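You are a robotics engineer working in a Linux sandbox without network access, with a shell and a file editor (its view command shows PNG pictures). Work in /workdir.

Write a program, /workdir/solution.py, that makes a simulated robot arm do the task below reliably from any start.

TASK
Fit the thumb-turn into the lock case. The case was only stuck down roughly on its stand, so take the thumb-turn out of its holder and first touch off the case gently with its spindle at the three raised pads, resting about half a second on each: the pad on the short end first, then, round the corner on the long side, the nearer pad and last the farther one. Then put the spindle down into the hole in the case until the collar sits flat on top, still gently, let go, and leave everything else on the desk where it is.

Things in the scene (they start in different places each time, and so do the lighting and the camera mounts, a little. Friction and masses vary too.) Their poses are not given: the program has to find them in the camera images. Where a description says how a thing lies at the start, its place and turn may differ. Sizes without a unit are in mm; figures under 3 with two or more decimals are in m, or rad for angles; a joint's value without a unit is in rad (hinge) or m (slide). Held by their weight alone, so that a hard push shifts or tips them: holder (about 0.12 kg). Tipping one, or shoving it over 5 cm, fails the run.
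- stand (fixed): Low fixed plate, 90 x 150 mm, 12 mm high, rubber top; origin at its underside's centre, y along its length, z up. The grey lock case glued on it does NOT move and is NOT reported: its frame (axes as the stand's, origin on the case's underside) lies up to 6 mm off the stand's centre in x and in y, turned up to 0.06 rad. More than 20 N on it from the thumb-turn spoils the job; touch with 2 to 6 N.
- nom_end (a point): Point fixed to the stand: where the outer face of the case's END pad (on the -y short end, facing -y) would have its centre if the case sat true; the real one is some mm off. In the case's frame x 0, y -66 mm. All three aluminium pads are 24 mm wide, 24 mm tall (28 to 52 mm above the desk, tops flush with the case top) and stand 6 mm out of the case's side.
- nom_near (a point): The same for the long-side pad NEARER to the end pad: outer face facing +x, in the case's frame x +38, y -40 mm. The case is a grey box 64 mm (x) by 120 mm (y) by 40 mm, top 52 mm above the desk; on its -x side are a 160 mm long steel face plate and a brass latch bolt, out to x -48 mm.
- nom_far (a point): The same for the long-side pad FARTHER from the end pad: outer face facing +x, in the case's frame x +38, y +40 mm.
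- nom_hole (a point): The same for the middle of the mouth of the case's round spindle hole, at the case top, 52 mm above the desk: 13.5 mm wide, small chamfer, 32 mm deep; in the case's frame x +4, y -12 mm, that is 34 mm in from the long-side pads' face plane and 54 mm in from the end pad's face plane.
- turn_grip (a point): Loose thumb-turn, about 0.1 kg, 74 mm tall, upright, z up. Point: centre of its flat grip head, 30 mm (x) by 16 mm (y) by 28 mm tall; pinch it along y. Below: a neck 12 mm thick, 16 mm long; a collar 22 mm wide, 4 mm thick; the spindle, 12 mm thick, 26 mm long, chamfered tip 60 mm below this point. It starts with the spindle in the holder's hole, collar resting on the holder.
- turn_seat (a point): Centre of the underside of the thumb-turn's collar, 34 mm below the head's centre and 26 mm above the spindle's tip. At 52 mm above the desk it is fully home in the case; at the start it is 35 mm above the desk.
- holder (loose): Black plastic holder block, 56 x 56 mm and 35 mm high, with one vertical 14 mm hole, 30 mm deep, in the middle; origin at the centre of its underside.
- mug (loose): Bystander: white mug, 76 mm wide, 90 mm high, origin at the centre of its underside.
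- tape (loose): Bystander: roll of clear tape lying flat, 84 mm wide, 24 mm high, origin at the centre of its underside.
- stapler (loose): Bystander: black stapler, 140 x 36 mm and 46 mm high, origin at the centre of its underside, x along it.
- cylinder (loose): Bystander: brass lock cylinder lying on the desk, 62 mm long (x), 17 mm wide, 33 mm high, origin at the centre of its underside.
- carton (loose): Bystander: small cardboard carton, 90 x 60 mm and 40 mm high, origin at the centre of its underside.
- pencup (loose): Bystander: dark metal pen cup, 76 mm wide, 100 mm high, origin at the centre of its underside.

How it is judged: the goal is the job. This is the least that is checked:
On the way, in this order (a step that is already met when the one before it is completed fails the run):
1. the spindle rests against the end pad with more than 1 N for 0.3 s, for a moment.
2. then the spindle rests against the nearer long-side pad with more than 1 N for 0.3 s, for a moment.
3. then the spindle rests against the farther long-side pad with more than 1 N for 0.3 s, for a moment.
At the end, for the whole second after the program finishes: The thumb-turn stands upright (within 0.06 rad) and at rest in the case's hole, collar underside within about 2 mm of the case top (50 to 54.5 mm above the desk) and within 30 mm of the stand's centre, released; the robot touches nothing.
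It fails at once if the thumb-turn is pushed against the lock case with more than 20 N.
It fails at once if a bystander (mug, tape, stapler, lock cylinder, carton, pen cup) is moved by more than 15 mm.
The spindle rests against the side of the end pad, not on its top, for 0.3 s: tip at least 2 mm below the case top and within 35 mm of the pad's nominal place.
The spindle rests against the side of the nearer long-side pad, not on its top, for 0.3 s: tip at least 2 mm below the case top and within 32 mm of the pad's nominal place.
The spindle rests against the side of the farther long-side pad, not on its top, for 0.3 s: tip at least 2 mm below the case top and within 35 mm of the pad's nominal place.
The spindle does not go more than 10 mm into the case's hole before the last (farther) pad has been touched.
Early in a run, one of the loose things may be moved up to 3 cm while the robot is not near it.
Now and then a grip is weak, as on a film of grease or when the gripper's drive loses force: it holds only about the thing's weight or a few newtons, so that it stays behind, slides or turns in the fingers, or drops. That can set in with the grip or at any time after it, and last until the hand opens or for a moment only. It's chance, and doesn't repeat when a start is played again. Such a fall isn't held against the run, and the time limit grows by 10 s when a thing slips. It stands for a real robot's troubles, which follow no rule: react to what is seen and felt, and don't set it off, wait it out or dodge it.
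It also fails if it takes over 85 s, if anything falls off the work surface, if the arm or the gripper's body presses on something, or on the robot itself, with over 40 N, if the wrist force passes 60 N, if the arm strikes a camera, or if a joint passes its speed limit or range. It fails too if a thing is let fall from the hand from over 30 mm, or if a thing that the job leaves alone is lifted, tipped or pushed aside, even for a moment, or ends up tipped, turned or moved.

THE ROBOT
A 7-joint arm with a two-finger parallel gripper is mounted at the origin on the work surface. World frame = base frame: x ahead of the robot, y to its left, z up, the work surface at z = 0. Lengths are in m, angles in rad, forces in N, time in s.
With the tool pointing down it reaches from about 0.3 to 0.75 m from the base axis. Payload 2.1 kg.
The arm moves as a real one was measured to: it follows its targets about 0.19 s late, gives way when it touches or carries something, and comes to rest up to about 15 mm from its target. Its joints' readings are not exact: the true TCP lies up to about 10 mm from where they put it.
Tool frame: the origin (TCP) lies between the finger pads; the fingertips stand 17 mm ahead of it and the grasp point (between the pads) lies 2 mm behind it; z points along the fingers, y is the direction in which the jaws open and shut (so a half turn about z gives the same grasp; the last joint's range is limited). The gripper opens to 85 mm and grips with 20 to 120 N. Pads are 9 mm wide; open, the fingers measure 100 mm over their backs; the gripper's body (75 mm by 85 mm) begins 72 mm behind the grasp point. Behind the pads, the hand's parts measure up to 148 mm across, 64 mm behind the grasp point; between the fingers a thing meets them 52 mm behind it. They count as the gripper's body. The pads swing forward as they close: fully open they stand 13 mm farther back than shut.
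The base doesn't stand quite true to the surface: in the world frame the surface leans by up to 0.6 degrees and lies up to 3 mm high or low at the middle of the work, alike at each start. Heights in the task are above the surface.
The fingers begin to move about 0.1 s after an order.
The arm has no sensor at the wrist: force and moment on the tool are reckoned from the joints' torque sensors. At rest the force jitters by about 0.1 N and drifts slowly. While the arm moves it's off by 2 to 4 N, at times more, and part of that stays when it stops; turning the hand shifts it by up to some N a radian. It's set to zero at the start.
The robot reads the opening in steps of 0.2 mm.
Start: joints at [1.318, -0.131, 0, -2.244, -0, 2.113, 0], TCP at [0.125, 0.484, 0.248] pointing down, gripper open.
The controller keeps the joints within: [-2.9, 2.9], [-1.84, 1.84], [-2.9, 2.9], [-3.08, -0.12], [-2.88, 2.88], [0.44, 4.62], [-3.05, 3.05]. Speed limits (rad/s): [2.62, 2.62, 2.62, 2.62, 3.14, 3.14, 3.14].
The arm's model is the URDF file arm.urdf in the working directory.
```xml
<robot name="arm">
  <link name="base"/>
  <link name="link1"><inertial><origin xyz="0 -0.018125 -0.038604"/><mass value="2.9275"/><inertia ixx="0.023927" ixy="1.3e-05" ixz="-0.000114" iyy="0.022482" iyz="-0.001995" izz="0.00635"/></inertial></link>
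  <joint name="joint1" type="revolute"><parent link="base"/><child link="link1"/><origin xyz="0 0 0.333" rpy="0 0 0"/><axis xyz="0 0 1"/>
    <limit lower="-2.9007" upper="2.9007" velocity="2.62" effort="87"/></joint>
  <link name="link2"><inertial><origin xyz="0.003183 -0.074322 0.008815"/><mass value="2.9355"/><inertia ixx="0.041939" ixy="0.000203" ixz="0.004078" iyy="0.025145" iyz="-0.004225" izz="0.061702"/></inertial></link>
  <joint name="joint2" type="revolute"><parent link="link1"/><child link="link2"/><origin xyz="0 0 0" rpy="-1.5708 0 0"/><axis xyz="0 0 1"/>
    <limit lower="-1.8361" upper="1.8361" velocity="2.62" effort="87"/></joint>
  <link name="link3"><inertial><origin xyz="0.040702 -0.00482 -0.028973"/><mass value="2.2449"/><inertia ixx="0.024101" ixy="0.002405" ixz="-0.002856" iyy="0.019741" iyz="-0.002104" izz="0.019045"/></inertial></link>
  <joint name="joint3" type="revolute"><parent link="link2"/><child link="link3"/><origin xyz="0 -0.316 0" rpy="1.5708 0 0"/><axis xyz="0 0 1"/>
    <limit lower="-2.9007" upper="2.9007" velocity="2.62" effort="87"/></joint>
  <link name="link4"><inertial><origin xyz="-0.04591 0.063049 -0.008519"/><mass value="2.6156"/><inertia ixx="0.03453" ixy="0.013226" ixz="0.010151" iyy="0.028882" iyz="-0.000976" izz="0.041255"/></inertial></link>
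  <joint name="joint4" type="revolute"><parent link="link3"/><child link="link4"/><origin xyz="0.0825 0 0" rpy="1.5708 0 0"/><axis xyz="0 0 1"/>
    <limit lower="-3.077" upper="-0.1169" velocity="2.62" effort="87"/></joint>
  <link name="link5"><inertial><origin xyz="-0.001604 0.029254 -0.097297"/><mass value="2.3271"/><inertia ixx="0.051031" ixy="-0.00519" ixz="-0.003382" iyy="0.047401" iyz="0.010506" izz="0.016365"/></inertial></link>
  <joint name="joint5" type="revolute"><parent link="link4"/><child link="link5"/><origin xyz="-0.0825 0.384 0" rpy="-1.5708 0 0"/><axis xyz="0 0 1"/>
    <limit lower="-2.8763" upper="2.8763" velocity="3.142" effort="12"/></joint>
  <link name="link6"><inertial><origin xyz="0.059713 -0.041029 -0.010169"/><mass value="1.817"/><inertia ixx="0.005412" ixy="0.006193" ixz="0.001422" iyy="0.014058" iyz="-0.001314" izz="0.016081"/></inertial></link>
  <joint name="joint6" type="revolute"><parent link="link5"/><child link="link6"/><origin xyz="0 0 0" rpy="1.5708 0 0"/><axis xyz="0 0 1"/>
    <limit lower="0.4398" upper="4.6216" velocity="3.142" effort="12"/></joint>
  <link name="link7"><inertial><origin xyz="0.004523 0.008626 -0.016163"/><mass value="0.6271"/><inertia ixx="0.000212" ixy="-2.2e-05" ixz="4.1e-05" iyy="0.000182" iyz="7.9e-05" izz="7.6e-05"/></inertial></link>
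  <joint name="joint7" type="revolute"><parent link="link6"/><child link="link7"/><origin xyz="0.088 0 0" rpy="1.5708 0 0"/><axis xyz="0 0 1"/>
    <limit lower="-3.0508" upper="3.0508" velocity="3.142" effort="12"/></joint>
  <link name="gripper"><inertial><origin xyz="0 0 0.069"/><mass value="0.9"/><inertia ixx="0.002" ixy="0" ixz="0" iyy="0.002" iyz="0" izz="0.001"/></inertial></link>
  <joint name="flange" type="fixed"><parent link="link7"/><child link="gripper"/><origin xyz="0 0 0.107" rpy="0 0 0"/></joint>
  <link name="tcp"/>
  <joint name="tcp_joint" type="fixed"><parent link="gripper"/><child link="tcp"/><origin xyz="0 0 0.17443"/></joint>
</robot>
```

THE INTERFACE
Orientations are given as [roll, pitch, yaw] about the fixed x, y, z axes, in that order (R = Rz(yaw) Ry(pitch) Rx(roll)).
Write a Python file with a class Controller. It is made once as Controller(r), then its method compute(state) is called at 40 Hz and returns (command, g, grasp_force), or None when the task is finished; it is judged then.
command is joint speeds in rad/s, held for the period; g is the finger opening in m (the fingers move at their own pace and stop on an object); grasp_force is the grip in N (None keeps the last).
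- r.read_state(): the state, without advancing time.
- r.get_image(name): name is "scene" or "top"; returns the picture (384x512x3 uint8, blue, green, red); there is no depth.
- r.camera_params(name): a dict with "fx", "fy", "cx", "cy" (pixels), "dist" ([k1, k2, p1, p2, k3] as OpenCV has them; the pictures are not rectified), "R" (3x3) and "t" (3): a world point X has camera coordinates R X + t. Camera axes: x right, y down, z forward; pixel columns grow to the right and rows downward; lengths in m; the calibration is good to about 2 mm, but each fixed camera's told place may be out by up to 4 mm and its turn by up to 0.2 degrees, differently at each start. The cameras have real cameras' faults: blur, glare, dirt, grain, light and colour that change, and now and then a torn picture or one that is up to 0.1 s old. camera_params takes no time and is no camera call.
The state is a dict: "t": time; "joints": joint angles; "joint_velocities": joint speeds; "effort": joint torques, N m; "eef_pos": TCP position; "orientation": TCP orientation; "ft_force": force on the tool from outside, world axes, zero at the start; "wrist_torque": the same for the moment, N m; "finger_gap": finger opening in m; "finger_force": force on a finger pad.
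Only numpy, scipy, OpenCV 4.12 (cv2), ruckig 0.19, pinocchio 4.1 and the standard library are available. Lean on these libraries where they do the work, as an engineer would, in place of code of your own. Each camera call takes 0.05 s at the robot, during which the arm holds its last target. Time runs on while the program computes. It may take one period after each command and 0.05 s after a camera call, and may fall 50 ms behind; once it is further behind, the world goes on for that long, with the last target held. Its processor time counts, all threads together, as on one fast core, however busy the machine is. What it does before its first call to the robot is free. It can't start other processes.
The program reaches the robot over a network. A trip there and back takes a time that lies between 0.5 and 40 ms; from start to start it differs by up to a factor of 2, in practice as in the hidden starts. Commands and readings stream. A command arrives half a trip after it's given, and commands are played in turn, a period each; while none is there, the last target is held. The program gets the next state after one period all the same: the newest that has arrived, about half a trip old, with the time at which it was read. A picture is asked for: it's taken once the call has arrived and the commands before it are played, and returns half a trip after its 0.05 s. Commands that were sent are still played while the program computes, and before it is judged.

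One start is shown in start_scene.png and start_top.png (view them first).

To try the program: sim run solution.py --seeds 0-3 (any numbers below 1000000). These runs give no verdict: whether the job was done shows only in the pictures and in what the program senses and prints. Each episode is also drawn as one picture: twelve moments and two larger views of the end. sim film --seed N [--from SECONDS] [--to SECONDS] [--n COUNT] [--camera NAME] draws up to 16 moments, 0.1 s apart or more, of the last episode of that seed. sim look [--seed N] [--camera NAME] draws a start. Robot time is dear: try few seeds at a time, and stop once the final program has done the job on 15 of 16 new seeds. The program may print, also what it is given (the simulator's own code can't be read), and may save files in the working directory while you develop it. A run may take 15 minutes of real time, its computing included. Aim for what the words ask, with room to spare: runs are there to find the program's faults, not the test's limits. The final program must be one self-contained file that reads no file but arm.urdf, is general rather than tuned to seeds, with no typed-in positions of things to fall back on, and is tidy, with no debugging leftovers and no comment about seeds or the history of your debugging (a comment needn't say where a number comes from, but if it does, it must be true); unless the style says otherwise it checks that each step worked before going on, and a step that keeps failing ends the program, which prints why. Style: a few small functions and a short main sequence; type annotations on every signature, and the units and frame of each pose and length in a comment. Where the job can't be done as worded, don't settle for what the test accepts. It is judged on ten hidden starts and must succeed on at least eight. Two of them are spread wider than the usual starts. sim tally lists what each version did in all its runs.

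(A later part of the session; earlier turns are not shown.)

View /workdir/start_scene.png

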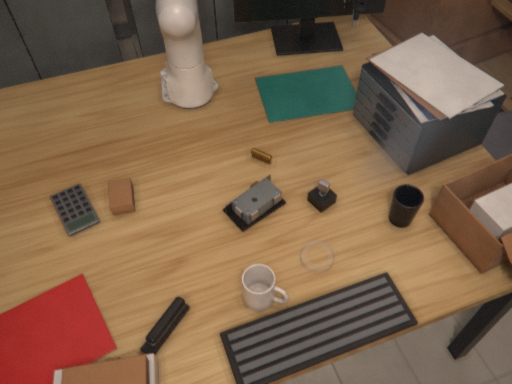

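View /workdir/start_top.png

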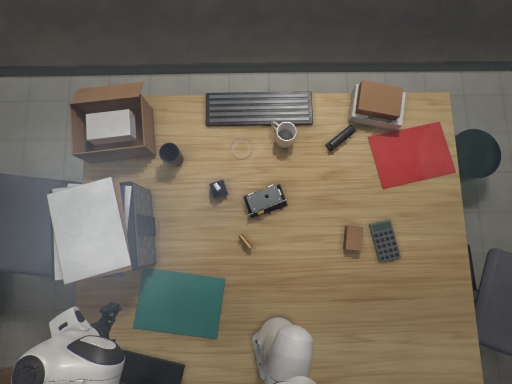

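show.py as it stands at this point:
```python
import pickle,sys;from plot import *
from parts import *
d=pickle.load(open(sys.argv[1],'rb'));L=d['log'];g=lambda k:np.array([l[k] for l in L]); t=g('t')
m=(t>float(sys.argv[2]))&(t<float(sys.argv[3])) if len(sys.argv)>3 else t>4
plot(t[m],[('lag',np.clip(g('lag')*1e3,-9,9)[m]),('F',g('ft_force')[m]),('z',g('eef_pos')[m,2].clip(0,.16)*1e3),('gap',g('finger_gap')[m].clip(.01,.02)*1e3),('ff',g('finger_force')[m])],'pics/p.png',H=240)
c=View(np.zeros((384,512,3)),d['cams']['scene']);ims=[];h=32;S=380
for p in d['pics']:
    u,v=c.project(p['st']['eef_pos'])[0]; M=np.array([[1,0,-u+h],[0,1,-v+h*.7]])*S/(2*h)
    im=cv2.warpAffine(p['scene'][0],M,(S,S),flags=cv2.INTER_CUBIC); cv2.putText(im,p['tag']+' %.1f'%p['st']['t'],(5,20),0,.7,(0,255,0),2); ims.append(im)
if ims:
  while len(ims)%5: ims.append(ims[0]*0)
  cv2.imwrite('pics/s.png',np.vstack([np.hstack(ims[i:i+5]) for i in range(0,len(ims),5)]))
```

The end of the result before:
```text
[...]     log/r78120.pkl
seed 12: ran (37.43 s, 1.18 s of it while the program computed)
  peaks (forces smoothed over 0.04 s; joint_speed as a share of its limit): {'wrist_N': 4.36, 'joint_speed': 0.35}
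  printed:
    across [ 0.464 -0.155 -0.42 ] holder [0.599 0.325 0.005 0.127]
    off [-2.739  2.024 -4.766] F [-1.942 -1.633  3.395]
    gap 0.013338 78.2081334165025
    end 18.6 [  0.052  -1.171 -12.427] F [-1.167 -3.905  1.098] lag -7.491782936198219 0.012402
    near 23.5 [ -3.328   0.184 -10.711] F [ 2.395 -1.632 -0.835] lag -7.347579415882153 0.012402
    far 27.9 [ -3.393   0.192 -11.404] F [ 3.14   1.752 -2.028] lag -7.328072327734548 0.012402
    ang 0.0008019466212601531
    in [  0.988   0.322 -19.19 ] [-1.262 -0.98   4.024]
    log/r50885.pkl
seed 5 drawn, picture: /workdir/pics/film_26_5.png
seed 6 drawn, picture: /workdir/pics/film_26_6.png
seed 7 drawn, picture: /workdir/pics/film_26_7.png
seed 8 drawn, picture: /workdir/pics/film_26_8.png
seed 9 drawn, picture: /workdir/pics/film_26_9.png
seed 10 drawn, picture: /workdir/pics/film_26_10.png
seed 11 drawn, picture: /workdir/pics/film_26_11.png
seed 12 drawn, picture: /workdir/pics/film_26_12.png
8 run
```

```bash
cd /workdir; for f in 32249 34926 50885 44051; do python show.py log/r$f.pkl; cp pics/p.png pics/p$f.png; cp pics/s.png pics/s$f.png; done
```

View /workdir/pics/s32249.png

View /workdir/pics/p32249.png

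View /workdir/pics/s50885.png

View /workdir/pics/p50885.png

View /workdir/pics/p34926.png

View /workdir/pics/film_26_6.png

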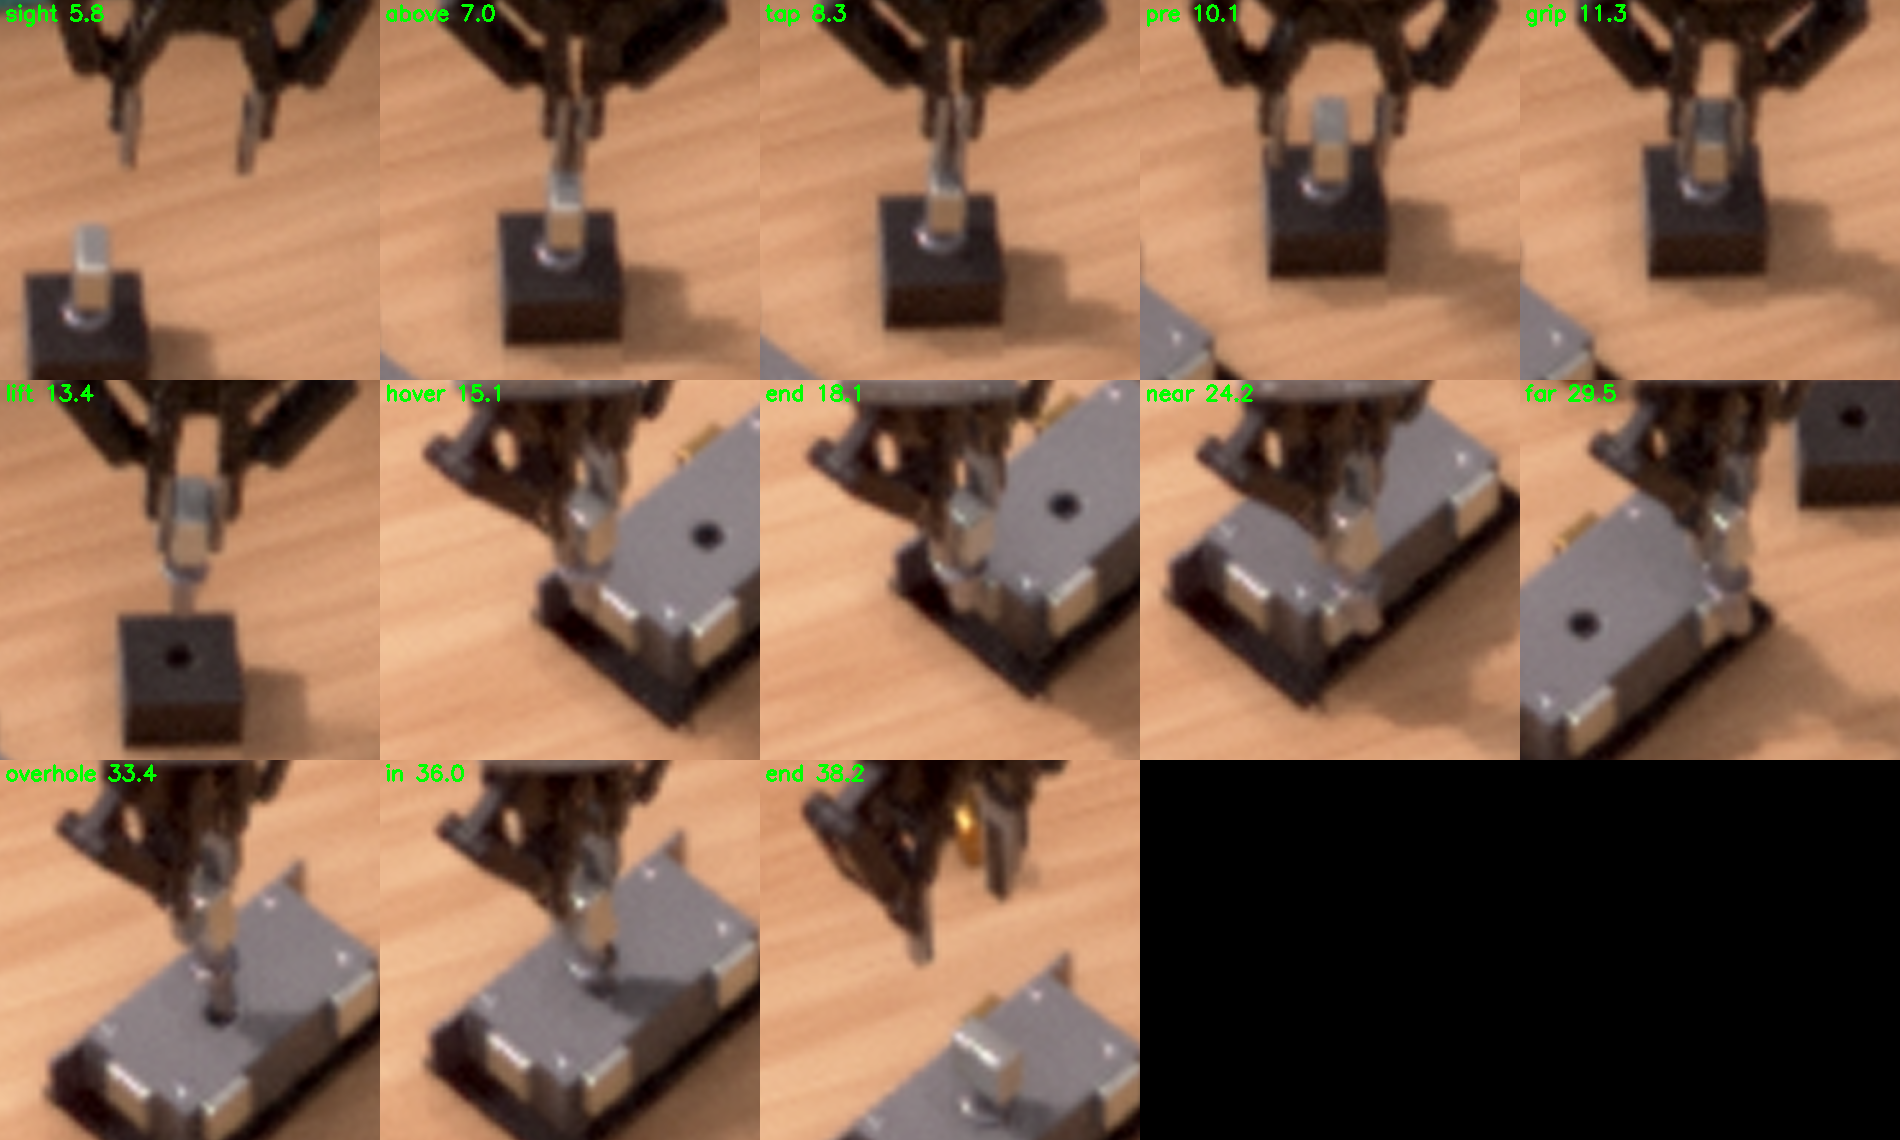

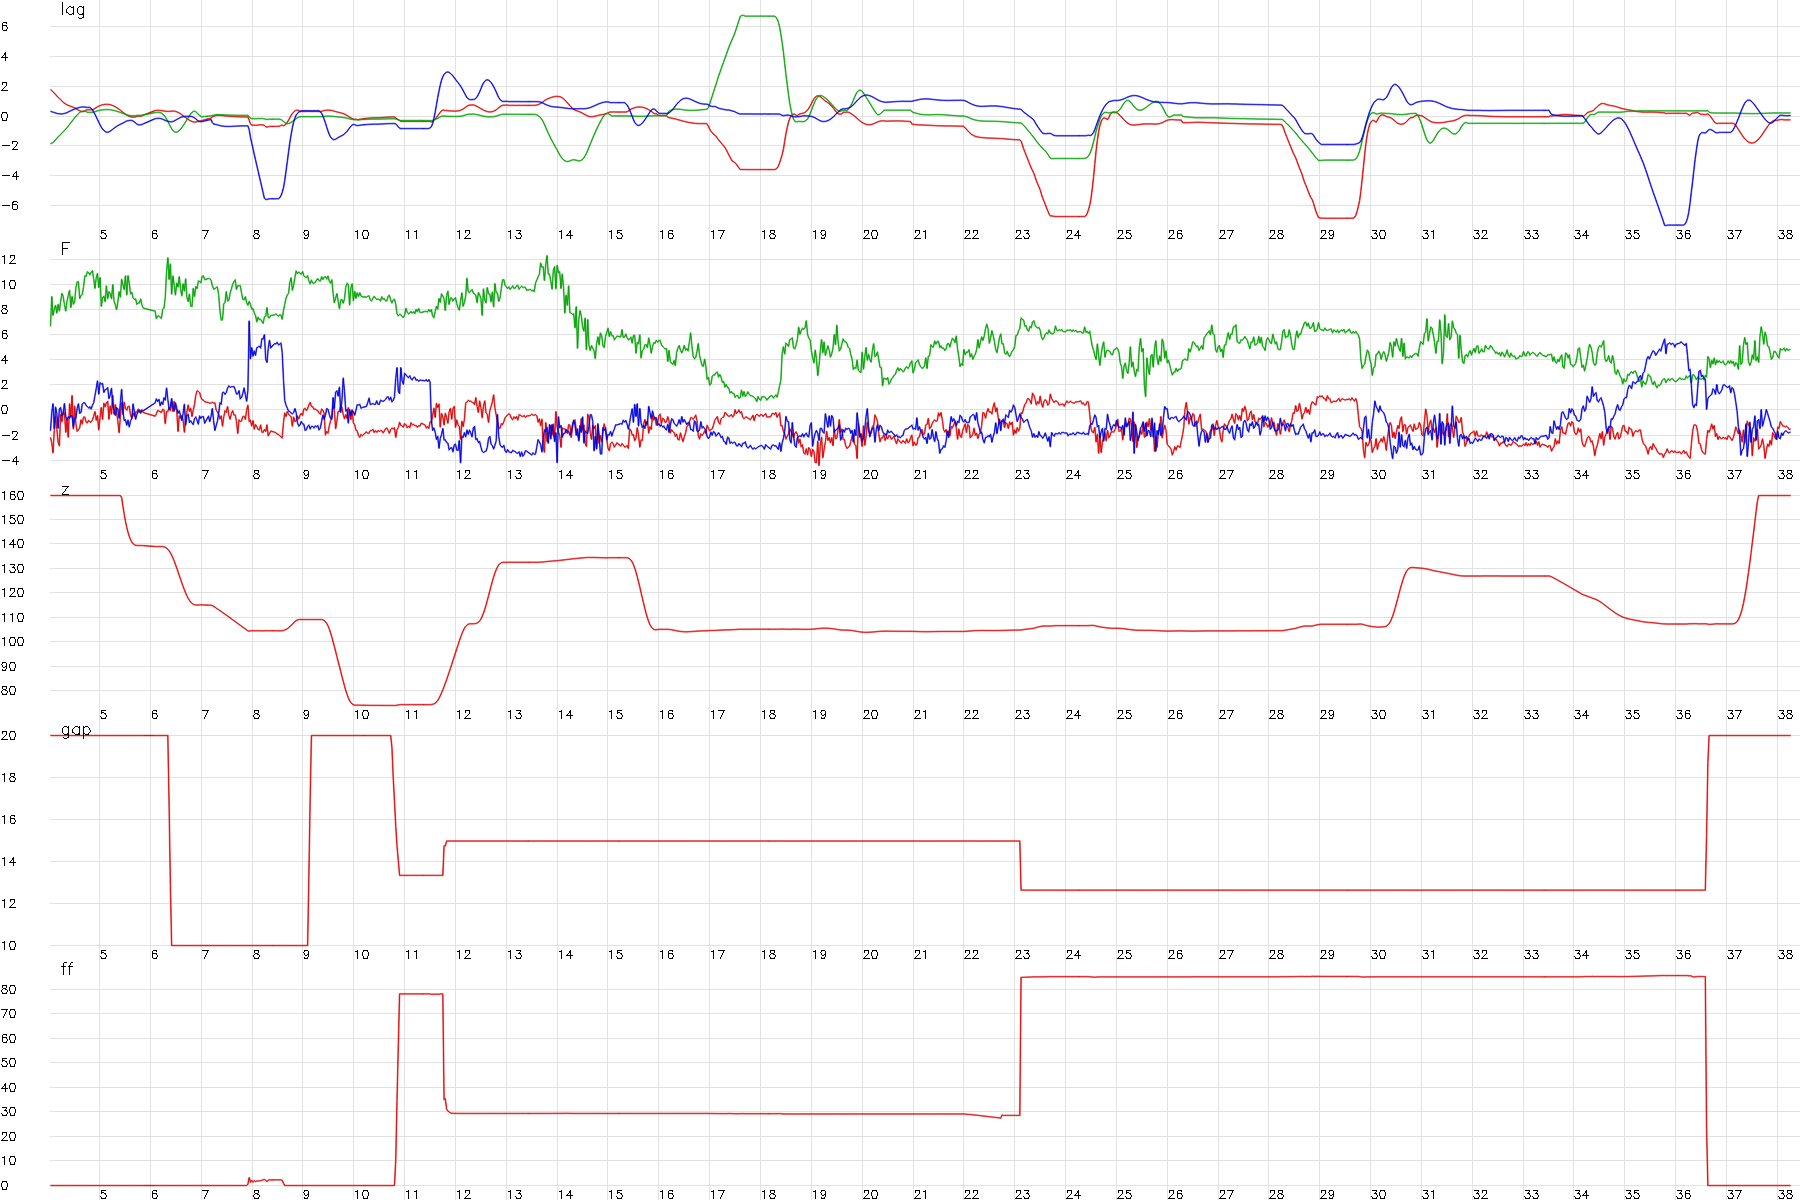

